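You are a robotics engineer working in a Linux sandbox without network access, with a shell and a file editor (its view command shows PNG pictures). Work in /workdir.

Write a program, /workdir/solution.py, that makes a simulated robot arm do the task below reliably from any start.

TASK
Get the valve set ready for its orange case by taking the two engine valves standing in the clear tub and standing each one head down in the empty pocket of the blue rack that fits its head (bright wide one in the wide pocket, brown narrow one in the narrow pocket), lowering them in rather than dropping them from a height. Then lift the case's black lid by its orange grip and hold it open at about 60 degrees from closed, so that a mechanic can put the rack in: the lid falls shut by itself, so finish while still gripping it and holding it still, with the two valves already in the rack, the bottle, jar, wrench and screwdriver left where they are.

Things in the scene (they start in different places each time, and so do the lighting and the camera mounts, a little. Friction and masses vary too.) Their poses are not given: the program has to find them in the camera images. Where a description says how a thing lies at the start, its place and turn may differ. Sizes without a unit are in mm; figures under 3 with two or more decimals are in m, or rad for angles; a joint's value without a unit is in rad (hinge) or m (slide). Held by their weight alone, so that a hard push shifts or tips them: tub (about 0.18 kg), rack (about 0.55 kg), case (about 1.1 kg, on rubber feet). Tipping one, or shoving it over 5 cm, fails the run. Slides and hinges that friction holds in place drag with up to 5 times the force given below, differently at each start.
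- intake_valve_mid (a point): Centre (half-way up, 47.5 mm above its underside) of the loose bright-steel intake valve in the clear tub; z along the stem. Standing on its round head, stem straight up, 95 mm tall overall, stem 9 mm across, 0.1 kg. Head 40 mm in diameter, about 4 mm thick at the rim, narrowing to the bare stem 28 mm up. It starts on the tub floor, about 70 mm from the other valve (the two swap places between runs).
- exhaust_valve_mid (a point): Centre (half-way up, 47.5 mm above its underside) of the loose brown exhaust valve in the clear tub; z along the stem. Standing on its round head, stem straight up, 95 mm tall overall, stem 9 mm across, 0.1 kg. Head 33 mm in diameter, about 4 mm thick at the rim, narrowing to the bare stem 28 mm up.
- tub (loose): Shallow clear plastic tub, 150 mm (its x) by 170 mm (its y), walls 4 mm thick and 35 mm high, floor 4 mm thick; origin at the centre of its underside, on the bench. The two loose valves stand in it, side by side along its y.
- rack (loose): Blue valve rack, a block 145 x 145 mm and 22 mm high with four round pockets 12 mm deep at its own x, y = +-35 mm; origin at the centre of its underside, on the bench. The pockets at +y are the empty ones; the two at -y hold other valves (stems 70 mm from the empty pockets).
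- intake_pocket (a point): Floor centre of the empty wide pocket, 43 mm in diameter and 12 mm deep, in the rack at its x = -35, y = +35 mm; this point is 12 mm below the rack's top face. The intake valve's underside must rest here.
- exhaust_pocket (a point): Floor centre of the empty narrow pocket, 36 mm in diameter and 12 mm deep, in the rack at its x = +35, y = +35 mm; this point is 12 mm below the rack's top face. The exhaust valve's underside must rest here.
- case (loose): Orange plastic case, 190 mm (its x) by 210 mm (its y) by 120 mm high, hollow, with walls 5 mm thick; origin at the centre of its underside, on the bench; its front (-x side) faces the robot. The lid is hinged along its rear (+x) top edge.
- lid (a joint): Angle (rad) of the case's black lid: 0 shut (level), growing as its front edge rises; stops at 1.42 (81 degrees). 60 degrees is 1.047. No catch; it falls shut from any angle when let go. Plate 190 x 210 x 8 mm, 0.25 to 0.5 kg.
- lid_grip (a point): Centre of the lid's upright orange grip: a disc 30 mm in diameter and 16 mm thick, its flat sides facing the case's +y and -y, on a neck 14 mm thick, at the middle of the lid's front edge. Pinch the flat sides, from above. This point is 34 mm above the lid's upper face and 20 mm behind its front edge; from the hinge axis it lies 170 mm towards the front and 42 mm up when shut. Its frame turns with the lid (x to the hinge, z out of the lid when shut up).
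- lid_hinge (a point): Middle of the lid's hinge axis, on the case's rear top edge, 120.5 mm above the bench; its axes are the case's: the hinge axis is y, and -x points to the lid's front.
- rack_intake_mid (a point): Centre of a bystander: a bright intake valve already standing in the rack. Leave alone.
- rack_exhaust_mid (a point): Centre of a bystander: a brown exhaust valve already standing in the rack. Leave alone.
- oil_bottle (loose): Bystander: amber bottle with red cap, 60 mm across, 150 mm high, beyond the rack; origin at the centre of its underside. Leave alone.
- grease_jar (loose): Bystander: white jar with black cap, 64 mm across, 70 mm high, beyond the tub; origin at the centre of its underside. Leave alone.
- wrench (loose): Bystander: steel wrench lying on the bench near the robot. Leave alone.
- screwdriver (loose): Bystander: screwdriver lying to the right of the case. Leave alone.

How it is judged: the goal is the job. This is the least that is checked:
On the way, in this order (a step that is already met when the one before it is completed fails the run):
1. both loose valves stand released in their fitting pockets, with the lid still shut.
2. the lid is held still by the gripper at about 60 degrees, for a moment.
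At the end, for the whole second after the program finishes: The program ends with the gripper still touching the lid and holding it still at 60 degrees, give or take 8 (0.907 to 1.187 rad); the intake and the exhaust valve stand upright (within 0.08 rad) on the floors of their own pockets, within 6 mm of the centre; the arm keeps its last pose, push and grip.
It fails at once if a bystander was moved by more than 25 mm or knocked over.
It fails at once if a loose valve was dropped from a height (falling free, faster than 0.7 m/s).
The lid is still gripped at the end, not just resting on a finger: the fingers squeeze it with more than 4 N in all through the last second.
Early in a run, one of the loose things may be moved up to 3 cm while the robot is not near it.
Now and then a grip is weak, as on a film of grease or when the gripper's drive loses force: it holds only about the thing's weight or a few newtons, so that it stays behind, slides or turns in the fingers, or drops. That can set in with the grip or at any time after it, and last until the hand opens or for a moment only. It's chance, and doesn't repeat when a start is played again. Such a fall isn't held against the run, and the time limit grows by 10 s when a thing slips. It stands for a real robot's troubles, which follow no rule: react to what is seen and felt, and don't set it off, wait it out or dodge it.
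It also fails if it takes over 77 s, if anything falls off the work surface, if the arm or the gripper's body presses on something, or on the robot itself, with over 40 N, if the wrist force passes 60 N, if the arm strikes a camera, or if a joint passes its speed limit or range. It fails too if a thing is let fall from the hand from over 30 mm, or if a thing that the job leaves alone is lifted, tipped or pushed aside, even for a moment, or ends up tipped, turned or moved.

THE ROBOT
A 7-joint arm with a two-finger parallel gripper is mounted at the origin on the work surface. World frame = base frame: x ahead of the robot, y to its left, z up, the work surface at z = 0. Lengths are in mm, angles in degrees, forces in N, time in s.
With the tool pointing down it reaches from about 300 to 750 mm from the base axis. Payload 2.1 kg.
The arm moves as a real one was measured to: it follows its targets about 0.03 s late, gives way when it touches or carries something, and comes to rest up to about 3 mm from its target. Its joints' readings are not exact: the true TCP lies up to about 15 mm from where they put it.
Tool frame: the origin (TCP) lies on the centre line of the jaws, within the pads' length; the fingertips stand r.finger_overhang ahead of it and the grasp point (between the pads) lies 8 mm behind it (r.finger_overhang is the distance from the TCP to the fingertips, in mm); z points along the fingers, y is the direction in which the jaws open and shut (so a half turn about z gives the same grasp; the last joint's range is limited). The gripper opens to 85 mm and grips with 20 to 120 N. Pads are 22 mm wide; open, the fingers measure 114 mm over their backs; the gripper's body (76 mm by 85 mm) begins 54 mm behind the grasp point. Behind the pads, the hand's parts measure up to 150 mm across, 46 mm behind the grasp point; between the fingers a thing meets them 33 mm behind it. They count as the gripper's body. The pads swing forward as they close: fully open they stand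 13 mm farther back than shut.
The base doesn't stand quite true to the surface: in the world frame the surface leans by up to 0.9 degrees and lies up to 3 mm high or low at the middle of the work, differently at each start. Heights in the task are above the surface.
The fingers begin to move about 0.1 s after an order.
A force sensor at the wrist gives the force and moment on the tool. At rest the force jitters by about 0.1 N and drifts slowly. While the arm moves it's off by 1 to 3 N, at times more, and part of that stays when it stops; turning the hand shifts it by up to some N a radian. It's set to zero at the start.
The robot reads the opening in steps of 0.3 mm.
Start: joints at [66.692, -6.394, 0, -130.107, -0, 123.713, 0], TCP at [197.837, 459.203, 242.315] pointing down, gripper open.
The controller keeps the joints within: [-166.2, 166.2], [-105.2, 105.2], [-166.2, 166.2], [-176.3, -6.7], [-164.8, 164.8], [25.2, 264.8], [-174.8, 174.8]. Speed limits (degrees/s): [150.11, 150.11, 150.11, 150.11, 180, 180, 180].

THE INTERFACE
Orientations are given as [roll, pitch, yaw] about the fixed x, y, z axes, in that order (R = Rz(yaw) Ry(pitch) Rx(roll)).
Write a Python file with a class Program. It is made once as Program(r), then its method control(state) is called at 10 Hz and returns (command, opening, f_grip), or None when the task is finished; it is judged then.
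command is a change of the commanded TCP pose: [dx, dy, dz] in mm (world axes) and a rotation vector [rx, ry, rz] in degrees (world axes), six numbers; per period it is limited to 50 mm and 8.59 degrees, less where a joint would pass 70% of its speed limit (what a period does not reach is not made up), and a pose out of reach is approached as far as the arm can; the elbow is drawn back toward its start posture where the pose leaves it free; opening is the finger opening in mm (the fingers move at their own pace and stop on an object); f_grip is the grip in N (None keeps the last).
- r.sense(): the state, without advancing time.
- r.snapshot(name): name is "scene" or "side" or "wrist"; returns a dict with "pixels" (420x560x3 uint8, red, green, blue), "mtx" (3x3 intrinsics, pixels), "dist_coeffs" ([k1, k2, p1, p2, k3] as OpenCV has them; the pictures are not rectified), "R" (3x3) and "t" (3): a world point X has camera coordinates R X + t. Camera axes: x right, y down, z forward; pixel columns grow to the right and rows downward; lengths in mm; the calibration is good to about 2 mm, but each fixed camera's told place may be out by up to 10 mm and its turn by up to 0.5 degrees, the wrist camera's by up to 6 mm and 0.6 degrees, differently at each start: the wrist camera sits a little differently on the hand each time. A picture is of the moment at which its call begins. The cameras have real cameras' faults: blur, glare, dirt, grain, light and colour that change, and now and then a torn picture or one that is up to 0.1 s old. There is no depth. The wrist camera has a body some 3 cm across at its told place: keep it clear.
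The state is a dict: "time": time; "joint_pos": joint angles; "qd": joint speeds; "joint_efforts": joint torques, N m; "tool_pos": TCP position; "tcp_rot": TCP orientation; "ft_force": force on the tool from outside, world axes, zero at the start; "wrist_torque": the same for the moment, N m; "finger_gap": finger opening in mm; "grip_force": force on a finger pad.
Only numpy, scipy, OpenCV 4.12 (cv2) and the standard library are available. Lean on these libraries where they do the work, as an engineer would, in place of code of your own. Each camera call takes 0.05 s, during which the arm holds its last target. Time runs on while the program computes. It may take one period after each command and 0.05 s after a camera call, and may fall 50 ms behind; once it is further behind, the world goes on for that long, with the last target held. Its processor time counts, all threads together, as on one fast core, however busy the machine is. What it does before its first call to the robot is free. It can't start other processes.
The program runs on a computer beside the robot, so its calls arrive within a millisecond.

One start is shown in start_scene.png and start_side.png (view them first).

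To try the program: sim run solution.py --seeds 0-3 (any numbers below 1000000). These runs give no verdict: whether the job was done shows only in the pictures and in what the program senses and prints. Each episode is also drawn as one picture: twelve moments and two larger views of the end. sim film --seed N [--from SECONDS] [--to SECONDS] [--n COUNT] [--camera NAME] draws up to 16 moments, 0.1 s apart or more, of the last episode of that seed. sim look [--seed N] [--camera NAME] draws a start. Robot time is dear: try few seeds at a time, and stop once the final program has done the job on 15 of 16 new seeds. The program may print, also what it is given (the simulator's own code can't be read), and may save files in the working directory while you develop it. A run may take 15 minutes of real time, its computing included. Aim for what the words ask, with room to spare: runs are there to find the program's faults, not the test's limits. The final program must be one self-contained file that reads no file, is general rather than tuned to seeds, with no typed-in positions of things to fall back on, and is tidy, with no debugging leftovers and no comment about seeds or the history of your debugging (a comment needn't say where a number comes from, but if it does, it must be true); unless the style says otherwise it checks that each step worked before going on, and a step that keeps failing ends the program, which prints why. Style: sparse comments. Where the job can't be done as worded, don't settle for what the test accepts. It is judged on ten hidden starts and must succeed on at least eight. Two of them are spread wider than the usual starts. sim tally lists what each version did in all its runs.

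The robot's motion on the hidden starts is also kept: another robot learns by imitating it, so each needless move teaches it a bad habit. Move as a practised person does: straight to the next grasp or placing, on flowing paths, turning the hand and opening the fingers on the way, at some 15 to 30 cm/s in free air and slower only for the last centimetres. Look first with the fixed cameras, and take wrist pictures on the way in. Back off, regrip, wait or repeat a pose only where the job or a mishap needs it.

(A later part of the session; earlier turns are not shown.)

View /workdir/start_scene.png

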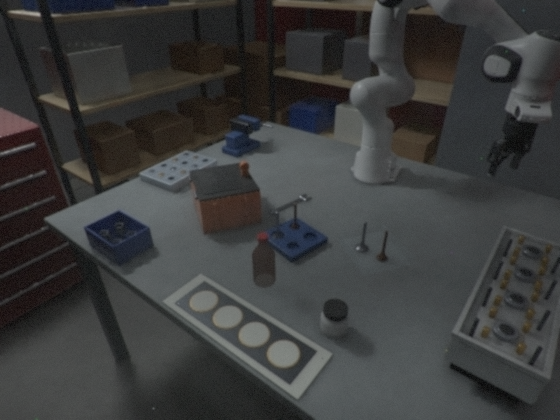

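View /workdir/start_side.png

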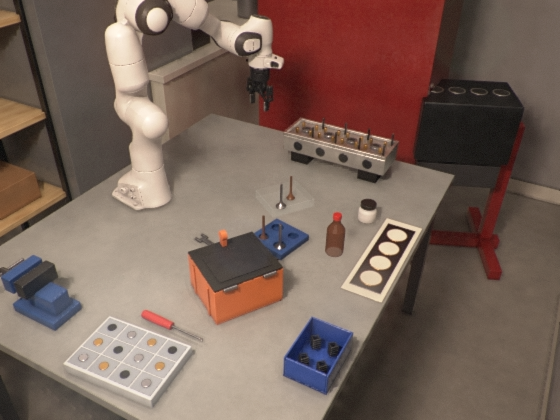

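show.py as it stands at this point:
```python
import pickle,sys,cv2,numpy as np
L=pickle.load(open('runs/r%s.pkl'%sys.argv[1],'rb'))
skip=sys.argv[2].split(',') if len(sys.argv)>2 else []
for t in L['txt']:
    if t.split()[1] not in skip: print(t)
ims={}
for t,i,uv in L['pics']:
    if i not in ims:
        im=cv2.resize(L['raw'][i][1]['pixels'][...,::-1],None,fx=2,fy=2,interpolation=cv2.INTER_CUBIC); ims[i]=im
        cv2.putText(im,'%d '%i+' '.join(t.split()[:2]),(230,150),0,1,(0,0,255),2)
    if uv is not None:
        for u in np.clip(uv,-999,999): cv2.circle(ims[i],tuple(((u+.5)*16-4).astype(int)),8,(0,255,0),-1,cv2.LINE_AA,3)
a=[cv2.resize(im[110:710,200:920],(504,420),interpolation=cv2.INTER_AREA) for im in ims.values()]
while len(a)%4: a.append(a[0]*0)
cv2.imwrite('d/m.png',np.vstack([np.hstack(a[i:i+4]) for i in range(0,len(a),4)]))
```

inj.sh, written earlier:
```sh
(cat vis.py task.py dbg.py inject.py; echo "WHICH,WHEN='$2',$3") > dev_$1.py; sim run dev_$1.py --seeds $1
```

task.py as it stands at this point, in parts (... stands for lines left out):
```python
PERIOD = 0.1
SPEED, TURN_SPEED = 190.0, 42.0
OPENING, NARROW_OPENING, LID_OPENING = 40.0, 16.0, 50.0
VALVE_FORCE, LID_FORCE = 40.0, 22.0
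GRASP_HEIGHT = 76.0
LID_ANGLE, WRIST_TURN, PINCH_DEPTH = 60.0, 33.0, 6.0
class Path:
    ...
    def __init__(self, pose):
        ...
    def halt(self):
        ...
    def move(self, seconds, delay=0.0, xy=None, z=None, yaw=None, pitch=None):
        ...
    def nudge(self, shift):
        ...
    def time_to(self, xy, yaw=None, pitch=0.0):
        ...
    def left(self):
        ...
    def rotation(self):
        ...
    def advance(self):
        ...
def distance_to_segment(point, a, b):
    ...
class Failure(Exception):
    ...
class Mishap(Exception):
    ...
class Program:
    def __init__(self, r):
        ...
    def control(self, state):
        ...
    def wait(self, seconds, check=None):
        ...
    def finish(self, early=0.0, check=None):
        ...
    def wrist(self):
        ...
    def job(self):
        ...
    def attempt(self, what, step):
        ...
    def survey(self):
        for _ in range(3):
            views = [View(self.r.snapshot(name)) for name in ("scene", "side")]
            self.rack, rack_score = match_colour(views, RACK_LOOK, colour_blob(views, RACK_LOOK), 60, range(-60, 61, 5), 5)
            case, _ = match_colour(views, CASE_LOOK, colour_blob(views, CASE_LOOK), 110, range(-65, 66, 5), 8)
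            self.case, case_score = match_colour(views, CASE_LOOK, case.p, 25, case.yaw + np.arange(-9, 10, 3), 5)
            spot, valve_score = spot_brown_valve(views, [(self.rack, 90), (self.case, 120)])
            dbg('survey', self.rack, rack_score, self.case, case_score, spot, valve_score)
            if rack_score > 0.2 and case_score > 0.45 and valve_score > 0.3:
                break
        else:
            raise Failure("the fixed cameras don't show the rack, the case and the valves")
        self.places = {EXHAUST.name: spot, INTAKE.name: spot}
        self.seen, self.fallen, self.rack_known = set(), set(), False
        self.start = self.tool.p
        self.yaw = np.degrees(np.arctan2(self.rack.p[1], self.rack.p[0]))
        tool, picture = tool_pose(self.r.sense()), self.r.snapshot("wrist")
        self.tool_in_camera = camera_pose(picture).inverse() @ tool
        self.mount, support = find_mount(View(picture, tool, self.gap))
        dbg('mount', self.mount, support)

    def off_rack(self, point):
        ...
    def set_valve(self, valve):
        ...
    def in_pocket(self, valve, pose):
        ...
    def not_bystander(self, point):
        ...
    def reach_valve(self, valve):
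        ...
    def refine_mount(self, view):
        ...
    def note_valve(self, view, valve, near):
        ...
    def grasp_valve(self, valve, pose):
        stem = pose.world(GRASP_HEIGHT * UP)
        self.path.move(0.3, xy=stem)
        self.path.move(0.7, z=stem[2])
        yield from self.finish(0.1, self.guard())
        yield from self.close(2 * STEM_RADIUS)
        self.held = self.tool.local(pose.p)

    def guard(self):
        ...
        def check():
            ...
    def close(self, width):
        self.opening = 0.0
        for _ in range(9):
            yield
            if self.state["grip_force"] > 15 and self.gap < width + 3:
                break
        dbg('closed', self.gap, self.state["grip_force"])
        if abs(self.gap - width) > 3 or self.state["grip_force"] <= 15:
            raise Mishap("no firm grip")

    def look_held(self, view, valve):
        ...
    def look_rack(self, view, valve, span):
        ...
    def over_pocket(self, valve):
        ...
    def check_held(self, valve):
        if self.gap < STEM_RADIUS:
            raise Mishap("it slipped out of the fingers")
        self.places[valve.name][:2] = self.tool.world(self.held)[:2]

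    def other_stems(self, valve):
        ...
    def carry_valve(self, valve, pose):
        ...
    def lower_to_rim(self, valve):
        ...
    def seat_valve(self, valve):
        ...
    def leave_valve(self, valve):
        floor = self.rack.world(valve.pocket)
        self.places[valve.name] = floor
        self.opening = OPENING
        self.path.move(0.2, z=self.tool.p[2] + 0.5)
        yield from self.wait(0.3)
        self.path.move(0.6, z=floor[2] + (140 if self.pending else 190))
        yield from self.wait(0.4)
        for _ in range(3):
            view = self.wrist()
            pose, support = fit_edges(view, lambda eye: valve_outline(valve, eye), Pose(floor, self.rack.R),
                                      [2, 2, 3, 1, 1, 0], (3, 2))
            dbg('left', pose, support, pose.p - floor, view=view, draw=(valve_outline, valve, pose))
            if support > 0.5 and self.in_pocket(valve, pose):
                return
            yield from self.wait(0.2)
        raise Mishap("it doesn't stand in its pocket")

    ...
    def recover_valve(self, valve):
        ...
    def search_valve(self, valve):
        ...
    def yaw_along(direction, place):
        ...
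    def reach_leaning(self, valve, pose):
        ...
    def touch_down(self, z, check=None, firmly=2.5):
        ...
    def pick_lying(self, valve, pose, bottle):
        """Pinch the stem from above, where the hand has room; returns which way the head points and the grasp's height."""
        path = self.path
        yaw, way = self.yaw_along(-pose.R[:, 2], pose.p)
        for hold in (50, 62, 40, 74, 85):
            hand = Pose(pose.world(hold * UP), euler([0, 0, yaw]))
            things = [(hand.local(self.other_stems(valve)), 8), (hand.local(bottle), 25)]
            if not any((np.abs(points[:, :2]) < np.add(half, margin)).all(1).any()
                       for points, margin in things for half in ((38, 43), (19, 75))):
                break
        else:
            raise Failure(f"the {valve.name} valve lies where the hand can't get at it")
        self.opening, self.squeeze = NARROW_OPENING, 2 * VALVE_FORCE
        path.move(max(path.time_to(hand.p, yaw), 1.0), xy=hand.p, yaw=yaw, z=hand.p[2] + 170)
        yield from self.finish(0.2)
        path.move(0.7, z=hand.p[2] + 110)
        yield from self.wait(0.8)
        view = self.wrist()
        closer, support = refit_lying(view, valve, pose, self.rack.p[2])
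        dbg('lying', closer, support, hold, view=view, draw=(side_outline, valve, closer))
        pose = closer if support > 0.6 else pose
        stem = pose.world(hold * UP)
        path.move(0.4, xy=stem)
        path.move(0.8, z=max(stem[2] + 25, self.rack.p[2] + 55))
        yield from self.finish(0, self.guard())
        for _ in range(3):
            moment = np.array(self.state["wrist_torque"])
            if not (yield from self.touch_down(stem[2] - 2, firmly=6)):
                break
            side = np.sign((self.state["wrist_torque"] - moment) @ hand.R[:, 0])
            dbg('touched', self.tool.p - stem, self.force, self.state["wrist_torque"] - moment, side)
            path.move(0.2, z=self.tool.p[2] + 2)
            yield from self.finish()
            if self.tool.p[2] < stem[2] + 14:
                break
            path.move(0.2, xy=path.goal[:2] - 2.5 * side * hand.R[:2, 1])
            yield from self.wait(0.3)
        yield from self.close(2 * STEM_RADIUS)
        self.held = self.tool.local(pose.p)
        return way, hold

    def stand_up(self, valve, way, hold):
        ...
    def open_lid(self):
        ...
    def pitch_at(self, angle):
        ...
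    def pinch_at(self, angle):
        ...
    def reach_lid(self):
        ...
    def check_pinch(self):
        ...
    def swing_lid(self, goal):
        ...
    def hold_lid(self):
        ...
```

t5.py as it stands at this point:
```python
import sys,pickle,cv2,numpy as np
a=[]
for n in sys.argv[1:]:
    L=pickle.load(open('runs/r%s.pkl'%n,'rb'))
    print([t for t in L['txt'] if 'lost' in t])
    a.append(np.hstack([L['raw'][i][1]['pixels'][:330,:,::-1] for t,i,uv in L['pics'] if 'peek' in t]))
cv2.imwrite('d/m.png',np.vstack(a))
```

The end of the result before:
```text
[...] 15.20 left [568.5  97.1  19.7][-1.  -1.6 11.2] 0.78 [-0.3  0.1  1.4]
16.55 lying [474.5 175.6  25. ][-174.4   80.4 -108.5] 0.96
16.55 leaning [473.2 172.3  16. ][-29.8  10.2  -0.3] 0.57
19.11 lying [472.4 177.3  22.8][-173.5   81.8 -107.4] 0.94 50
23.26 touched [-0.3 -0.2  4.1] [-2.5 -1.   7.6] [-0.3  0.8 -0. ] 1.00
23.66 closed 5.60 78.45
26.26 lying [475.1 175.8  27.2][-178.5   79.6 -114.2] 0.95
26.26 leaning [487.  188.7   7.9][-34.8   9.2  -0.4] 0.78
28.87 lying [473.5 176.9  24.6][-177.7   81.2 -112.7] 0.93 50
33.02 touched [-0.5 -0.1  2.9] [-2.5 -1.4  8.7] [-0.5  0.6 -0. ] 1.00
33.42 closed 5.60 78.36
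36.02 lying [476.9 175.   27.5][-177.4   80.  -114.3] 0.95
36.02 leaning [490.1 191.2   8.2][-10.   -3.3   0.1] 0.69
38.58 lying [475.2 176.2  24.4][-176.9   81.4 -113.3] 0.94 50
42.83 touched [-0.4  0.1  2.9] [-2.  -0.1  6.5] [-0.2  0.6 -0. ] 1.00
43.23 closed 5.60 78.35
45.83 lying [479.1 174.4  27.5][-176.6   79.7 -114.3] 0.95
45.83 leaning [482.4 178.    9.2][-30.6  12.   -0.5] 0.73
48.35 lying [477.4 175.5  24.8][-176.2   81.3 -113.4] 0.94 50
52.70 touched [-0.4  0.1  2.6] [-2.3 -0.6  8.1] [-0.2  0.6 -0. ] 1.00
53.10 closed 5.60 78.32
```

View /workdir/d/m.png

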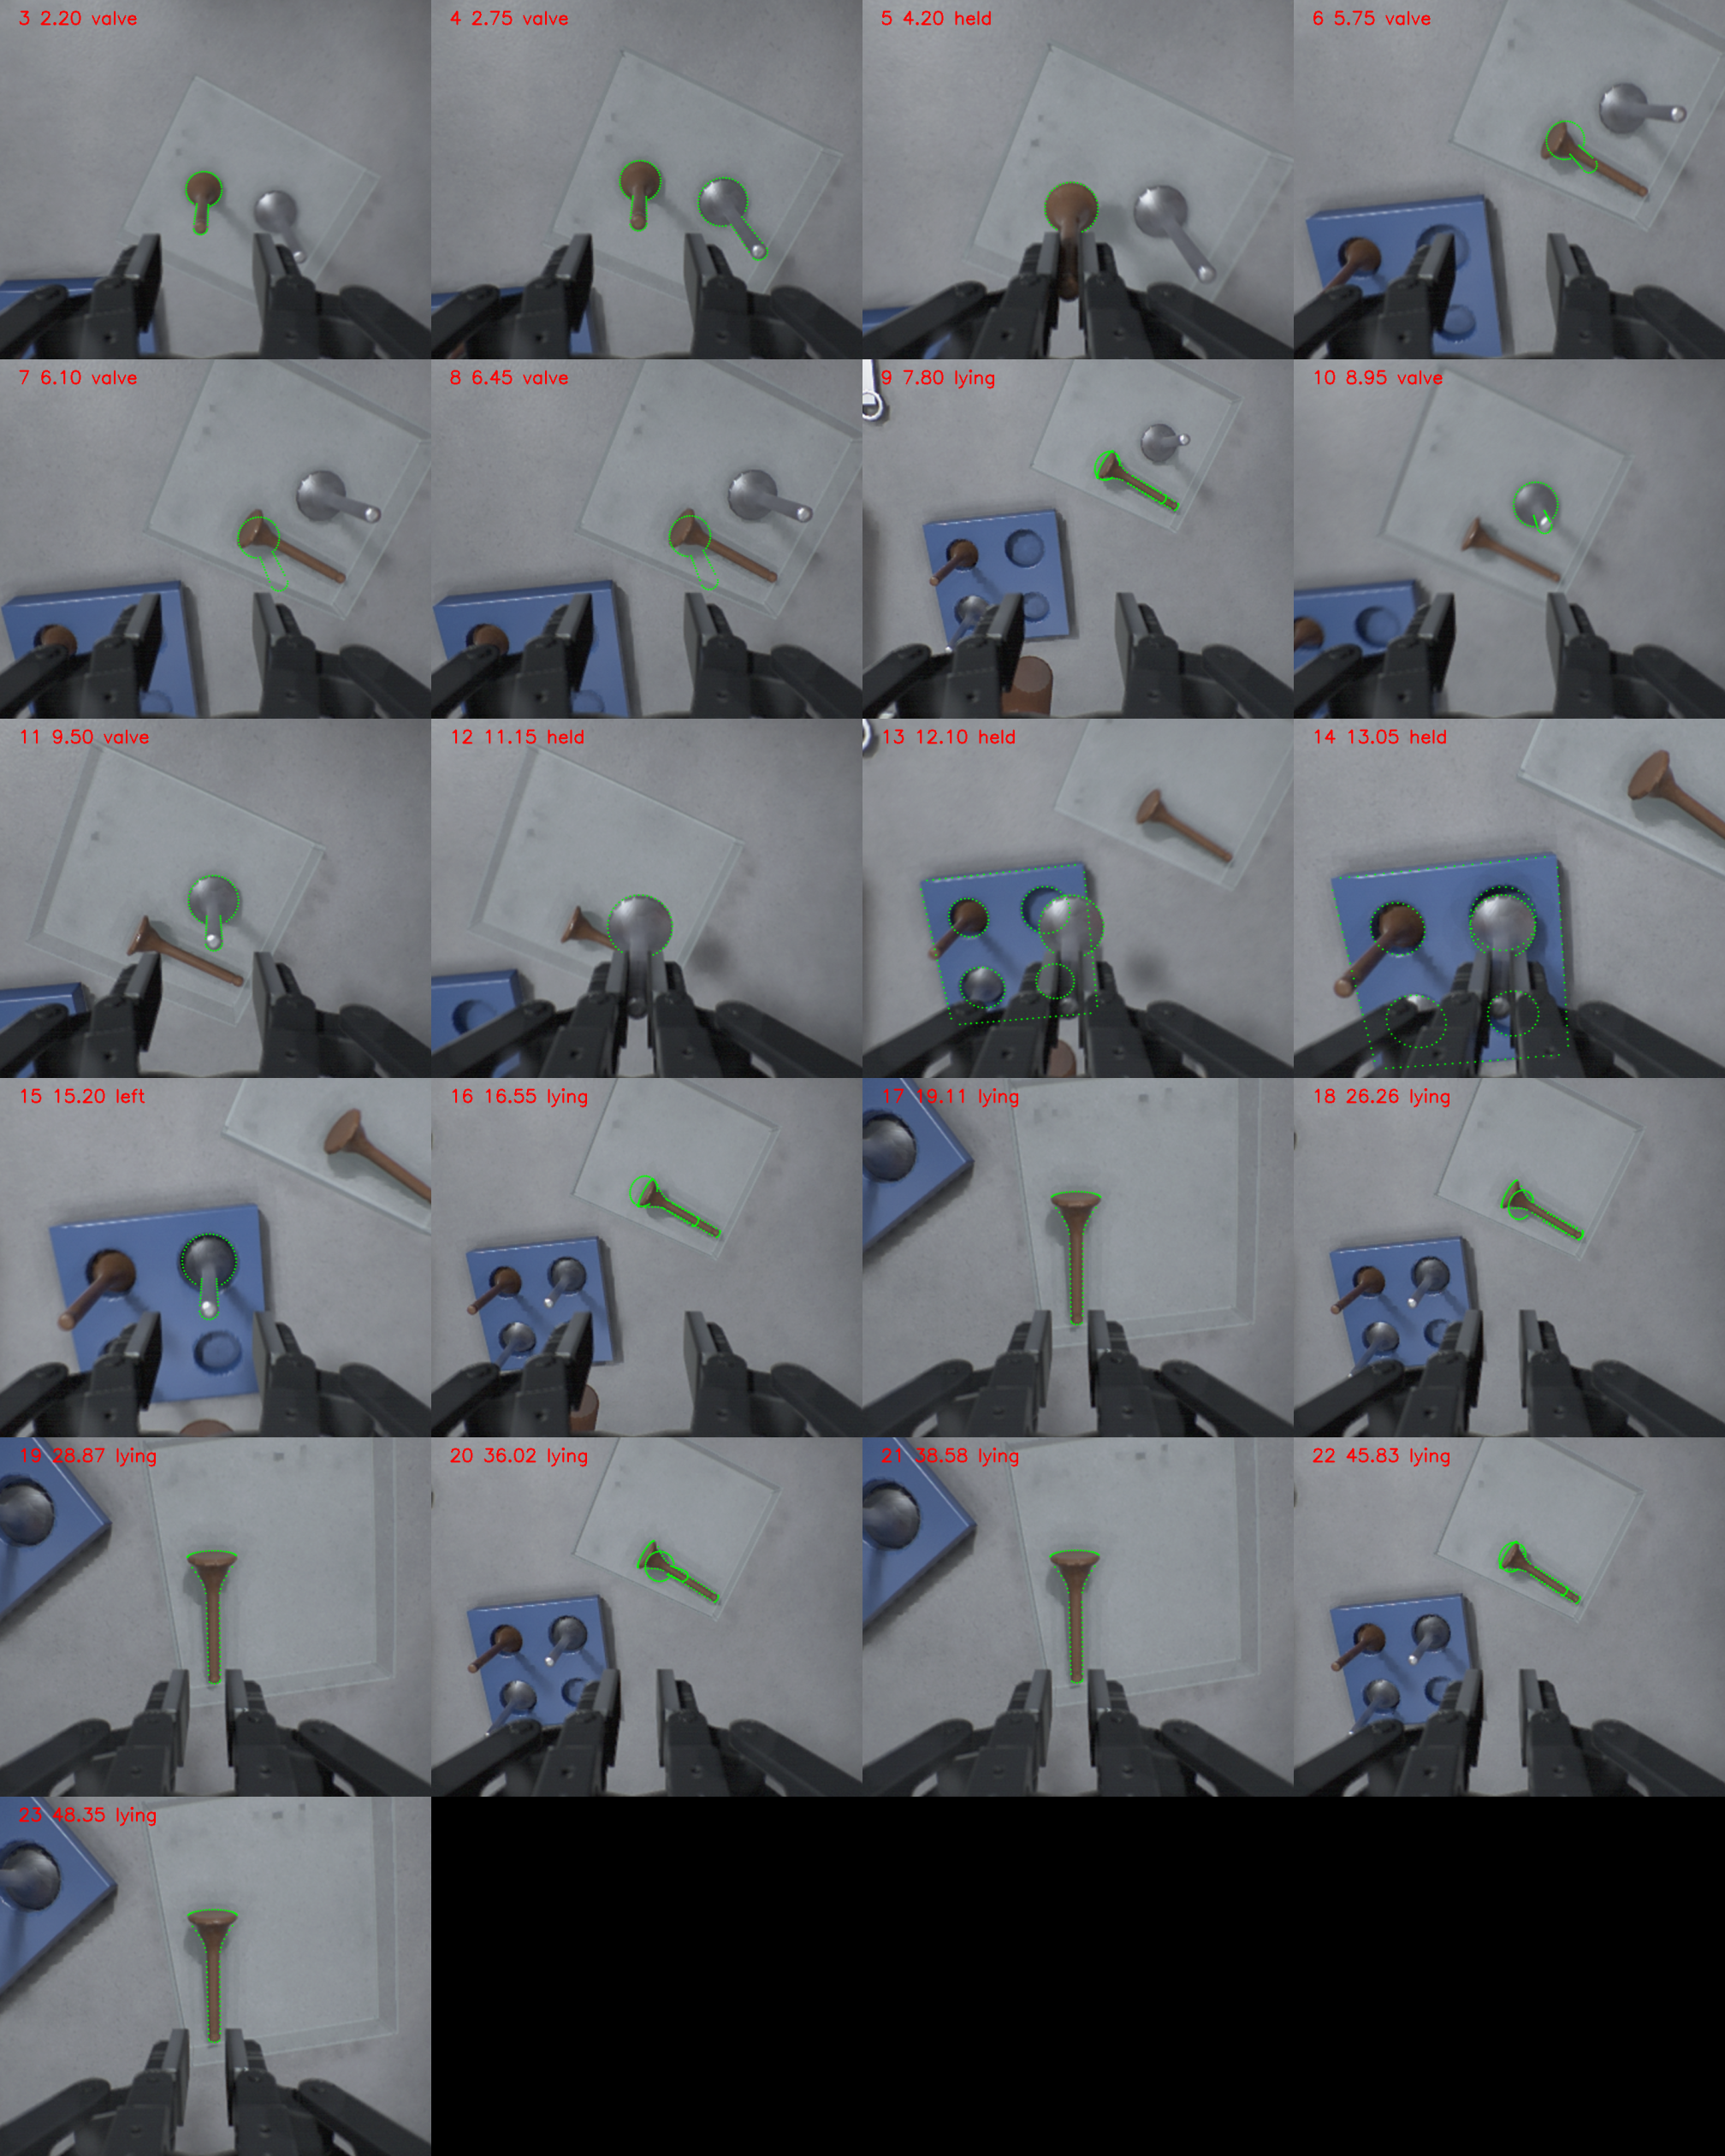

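```bash
cd /workdir; python3 - <<'E'
s=open('task.py').read()
s=s.replace("NARROW_OPENING, 2 * VALVE_FORCE","NARROW_OPENING, VALVE_FORCE")
s=s.replace('if abs(self.gap - width) > 3 or self.state["grip_force"] <= 15:','if not width - 5 < self.gap < width + 3 or self.state["grip_force"] <= 15:')
s=s.replace("if self.gap < STEM_RADIUS:","if self.gap < 3:")
a=s.index("        for _ in range(3):\n            moment");b=s.index("        yield from self.close(2 * STEM_RADIUS)\n        self.held = self.tool.local(pose.p)\n        return way")
s=s[:a]+'''        for aside in (0, 2.5, -2.5):
            path.move(0.2, xy=stem + aside * hand.R[:, 1])
            if (yield from self.touch_down(stem[2] - 2, firmly=6)):
                path.move(0.2, z=self.tool.p[2] + 2)
                yield from self.finish()
            dbg('touched', self.tool.p - stem, self.force)
            if self.tool.p[2] < stem[2] + 14:
                break
        else:
            raise Mishap("a finger can't get down beside it")
'''+s[b:]
open('task.py','w').write(s)
E
sh inj.sh 20 exhaust 7; python3 show.py 18 seat,swing,mount,mount2,held,rack; sim film --seed 20 --from 22 --to 48 --n 16 --camera side
```

View /workdir/d/m.png

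```text
seed 20: ran (55.64 s, 1.44 s of it while the program computed)
  peaks (forces smoothed over 0.04 s; joint_speed as a share of its limit): {'wrist_N': 9.14, 'joint_speed': 0.72}
  printed:
    Trouble setting the exhaust valve: it slipped out of the fingers
    Trouble setting the exhaust valve: no firm grip
    Trouble setting the exhaust valve: no firm grip
    Trouble setting the exhaust valve: no firm grip
    Trouble setting the exhaust valve: no firm grip
    Stopped: setting the exhaust valve failed four times
    log 18
seed 20 drawn, picture: /workdir/pics/film_26_20.png
1 run
0.00 survey [607.  61.   0.][0. 0. 5.] 0.49 [ 563. -233.    0.][ 0.  0. -5.] 0.79 [428. 156.   4.] 0.88
2.24 valve [435.4 167.4   1.8][-0.3 -1.5  0. ] 0.90
2.79 valve [433.9 167.    4.7][-0.4 -1.7  0. ] 0.99
2.79 other [443.9 234.    7. ][-0.4 -1.9  0. ] 0.95
3.84 closed 7.56 38.93
5.79 valve [482.4 190.9 -10.1][-0.3 -0.8 -0. ] 0.42
6.14 valve [487.4 184.9  16. ][ 0. -0. -0.] 0.44
6.49 valve [487.9 185.1  14.7][ 0.1 -0.2 -0. ] 0.46
7.84 lying [481.4 173.3  18.8][-178.2   82.7 -107.9] 1.00
7.84 leaning [483.1 177.3   8.9][-33.2  10.1  -0.8] 0.65
9.18 valve [447.9 235.2  -3.7][ 0.6 -0.9 -0. ] 0.71
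9.72 valve [444.9 234.5   5.1][-0.4 -1.8  0. ] 0.83
10.78 closed 7.56 39.75
14.93 seated [-0.8 -0.7  3. ] [-0.2 -0.   2.1]
15.62 left [568.2  97.2  21. ][-0.7 -0.4 11.2] 0.66 [-0.7  0.3  2.2]
16.98 lying [481.4 173.5  25.3][-178.4   80.1 -108.1] 0.95
16.98 leaning [483.  172.7   4.3][-32.1   7.2  -0. ] 0.60
19.79 lying [479.6 175.2  23.2][-178.3   81.7 -107.6] 0.94 50
24.34 touched [0.2 0.3 4.2] [-0.3  0.1 -0.8]
24.54 closed 7.00 38.97
28.04 bare False
34.94 leant [-0.4 -0.2 -1.2] 17.48
35.19 closed 6.44 38.97
38.39 upright [ 96.8 480.8  12. ] -1.54
39.54 stood [ 97.1 481.9   1. ] -1.54
42.54 valve [104.  481.2  -3.7][-0.3 -1.5  0. ] 0.98
43.09 valve [104.  480.9  -4. ][-0.4 -1.6  0. ] 1.00
44.64 closed 0.00 0.00
45.54 valve [105.2 481.   -4.9][-0.4 -1.7  0. ] 1.00
46.09 valve [105.2 481.   -5.3][-0.4 -1.7  0. ] 0.98
47.64 closed 0.00 0.00
48.54 valve [105.4 481.   -5.3][-0.4 -1.8  0. ] 1.00
49.09 valve [105.4 481.   -5.5][-0.4 -1.7  0. ] 0.98
50.64 closed 0.00 0.00
51.54 valve [105.5 481.   -5.6][-0.4 -1.8  0. ] 1.00
52.09 valve [105.4 481.1  -5.4][-0.4 -1.7  0. ] 0.99
53.64 closed 0.00 0.00
picture: /workdir/pics/part_0_20.png
```

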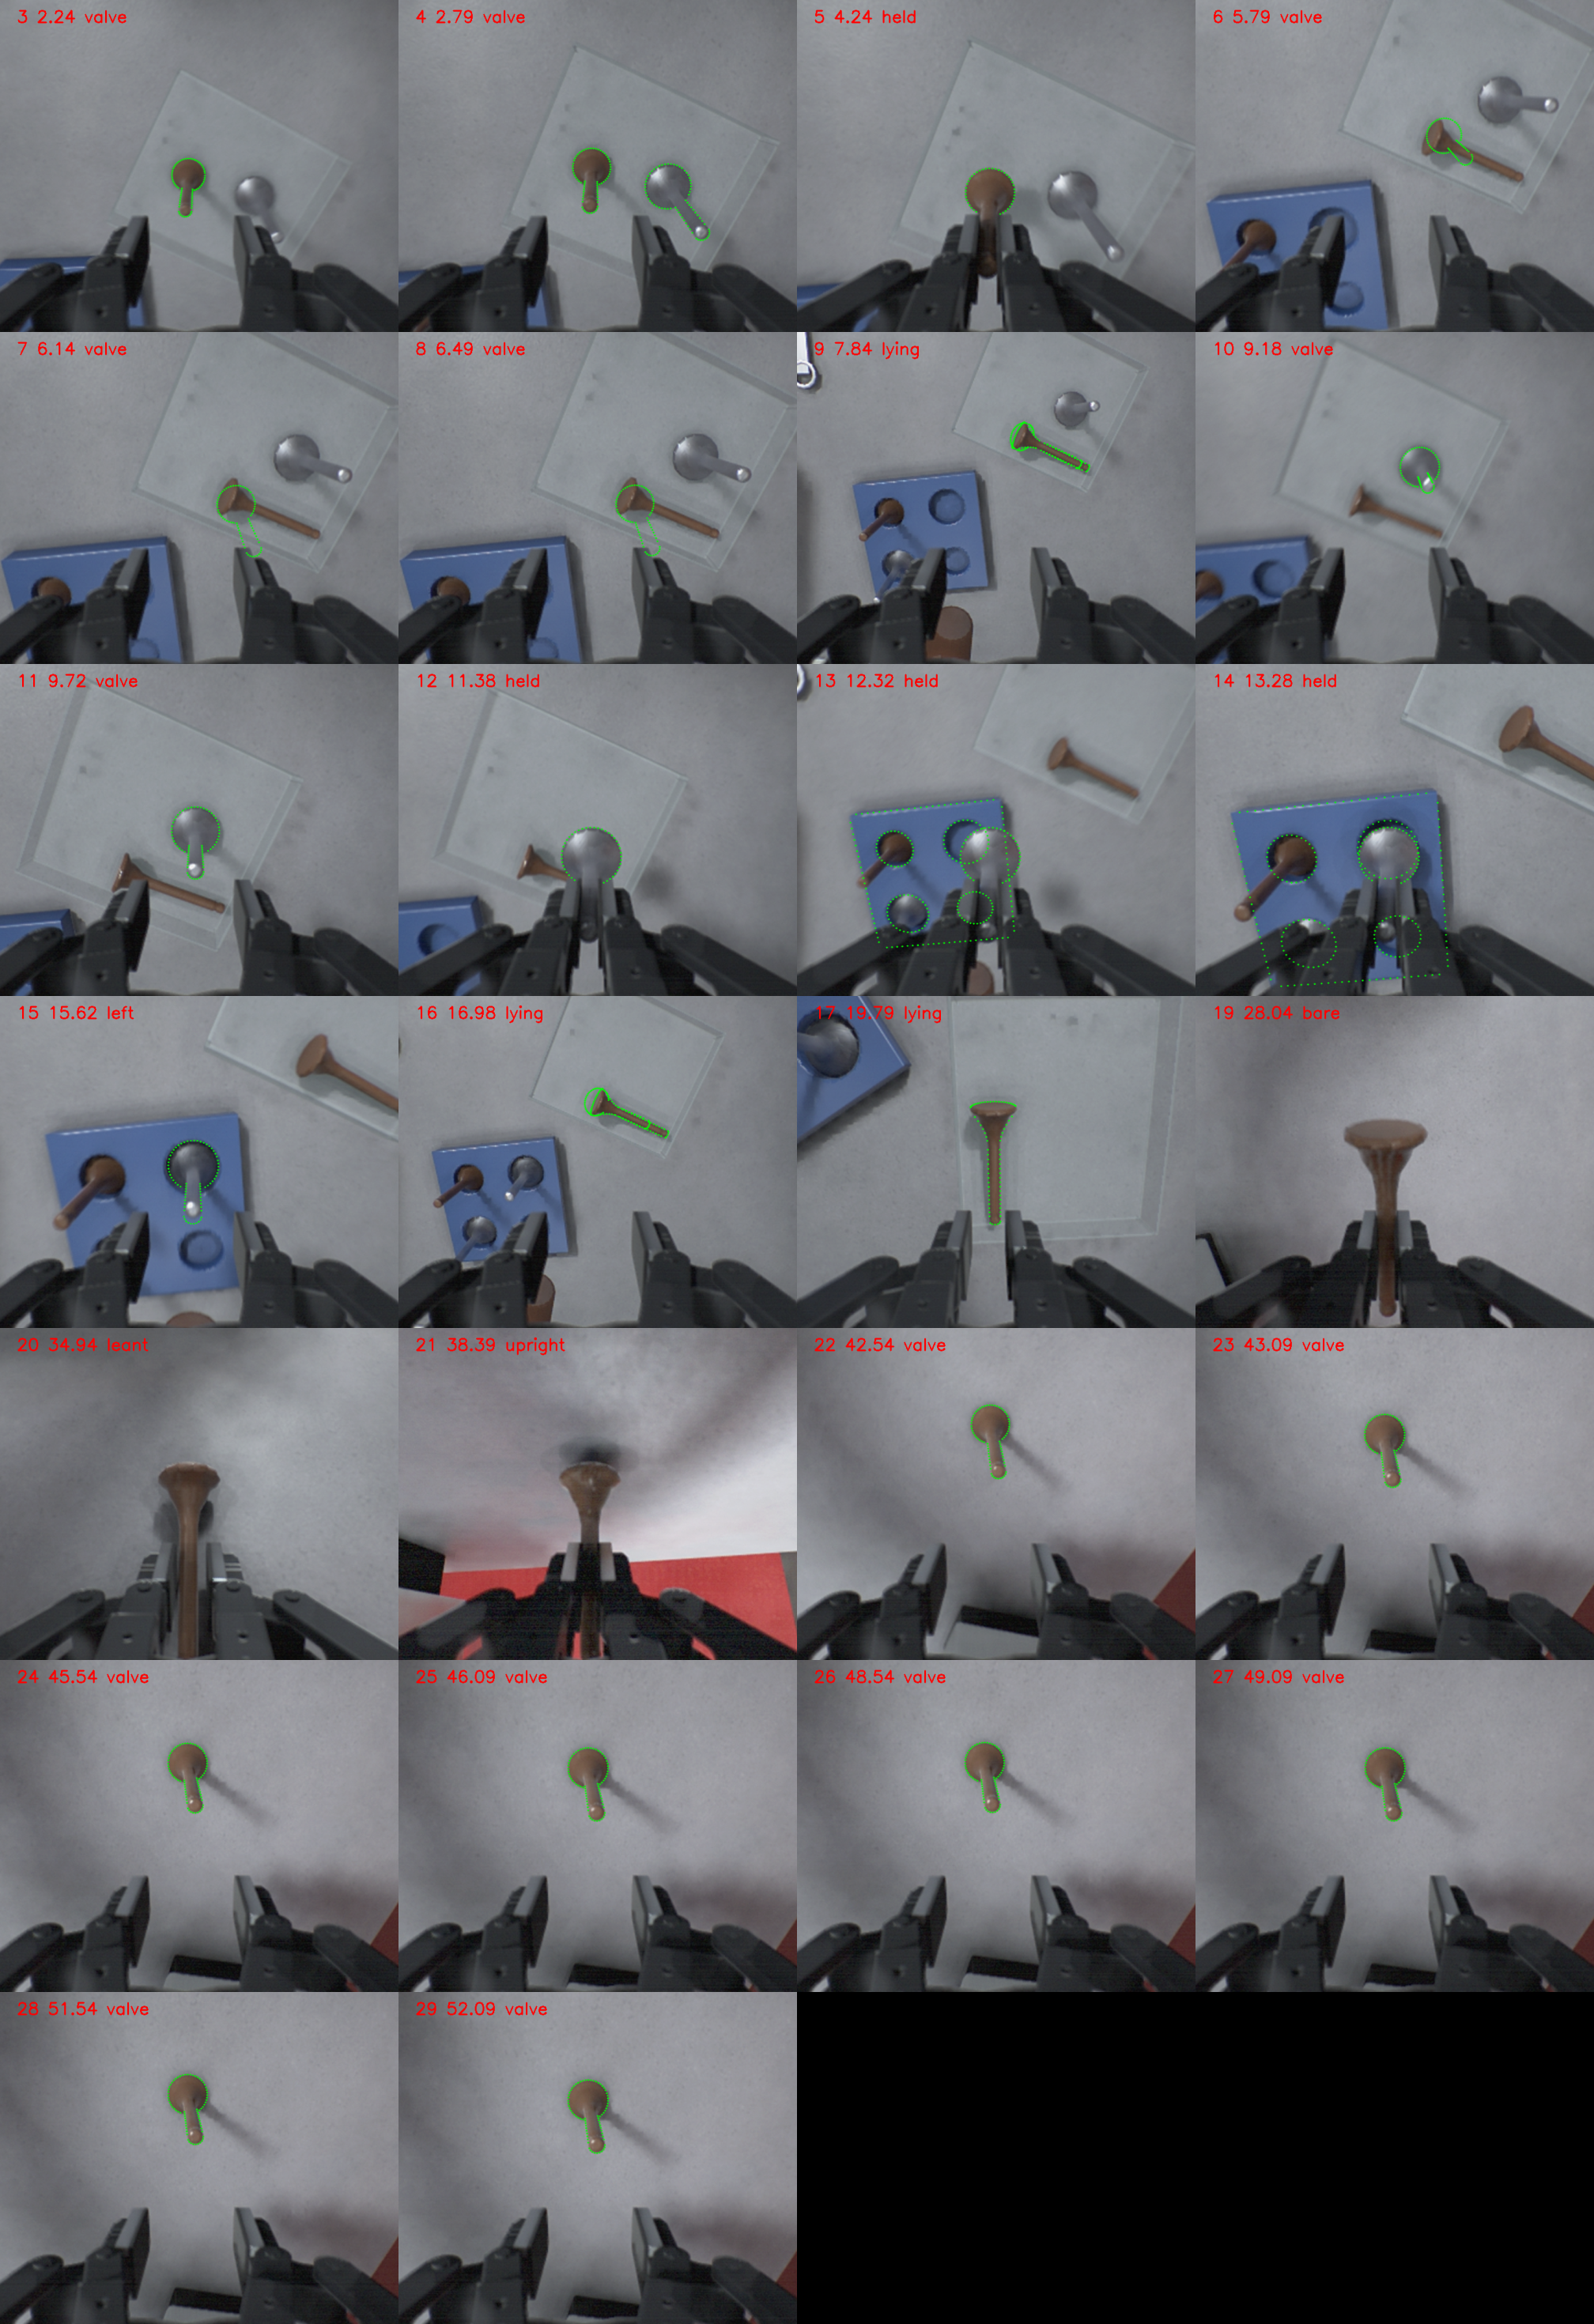

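```bash
cd /workdir; cat > t7.py <<'E'
import pickle,sys,numpy as np
from scipy.spatial.transform import Rotation as Ro
import cv2
np.set_printoptions(precision=1,suppress=True,linewidth=200)
lim=np.array([150,150,150,150,180,180,180])
rows=[]
for n in sys.argv[1:]:
    S=pickle.load(open('runs/r%s.pkl'%n,'rb'))['st']
    t=np.array([s[0]['time'] for s in S]); P=np.array([s[0]['tool_pos'] for s in S]); C=np.array([s[1] for s in S]); Q=np.array([s[0]['joint_pos'] for s in S])
    qd=np.abs([s[0]['qd'] for s in S])/lim
    E=C[1:-1]-0.3*(C[1:-1]-C[:-2]); e=np.linalg.norm(E[:,:3]-P[2:],axis=1)
    a=np.degrees((Ro.from_euler('xyz',np.c_[180+0*e,E[:,4],E[:,3]],degrees=True)*Ro.from_euler('xyz',[s[0]['tcp_rot'] for s in S[2:]],degrees=True).inv()).magnitude())
    v=np.linalg.norm(np.diff(P,axis=0),axis=1)/np.diff(t)
    print(n,'maxerr',e.max().round(1),t[2:][e.argmax()].round(1),'ang',a.max().round(1),t[2:][a.argmax()].round(1),'qd',qd.max().round(2),t[qd.max(1).argmax()].round(1),qd.max(0).argmax()+1,'v',v.max().round(),Q.min(0),Q.max(0))
    im=np.full((260,1800,3),255,np.uint8); k=1790/t[-1]
    for y,c in ((v*.6,(0,0,0)),(P[1:,2]*.7,(255,0,0)),(qd.max(1)[1:]*250,(0,0,255)),(np.r_[0,e]*10,(0,160,0))):
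        cv2.polylines(im,[np.c_[t[1:]*k,255-y].astype(np.int32)],False,c,1,cv2.LINE_AA)
    for s in range(int(t[-1])+1): cv2.putText(im,str(s),(int(s*k),12),0,.4,0)
    rows.append(im)
cv2.imwrite('d/m.png',np.vstack(rows))
E
python3 t7.py 6 8 9 10 18
```

View /workdir/d/m.png

View /workdir/pics/part_0_20.png

```text
6 maxerr 7.5 19.5 ang 0.7 1.4 qd 0.56 19.6 4 v 339.0 [ -17.6  -14.1  -19.2 -145.4   -3.7   86.8  -43.4] [ 66.7  33.5   4.2 -65.6  25.2 161.9  22.7]
8 maxerr 6.6 16.3 ang 0.8 1.2 qd 0.51 17.8 7 v 328.0 [ -30.3  -12.5  -31.1 -142.1   -2.6  100.9 -103.1] [ 66.7  31.2   5.9 -71.2  52.1 147.5  36.5]
9 maxerr 9.2 21.9 ang 0.9 22.8 qd 0.64 22.4 4 v 333.0 [ -33.6  -15.7  -14.6 -144.5   -7.4   73.    -1.4] [ 66.7  44.8   4.5 -45.9   5.9 158.4  32.6]
10 maxerr 6.7 14.7 ang 0.7 19.6 qd 0.44 19.7 4 v 344.0 [ -12.6  -11.3  -21.7 -147.1   -6.    93.6  -73. ] [ 66.7  34.5   0.5 -81.3  32.1 151.5  17. ]
18 maxerr 26.7 42.2 ang 16.3 51.3 qd 0.72 41.3 5 v 273.0 [  11.6  -14.1  -15.3 -176.1   -4.9   90.2  -94.9] [ 86.   47.1  54.1 -89.  154.1 251.1  22.6]
```

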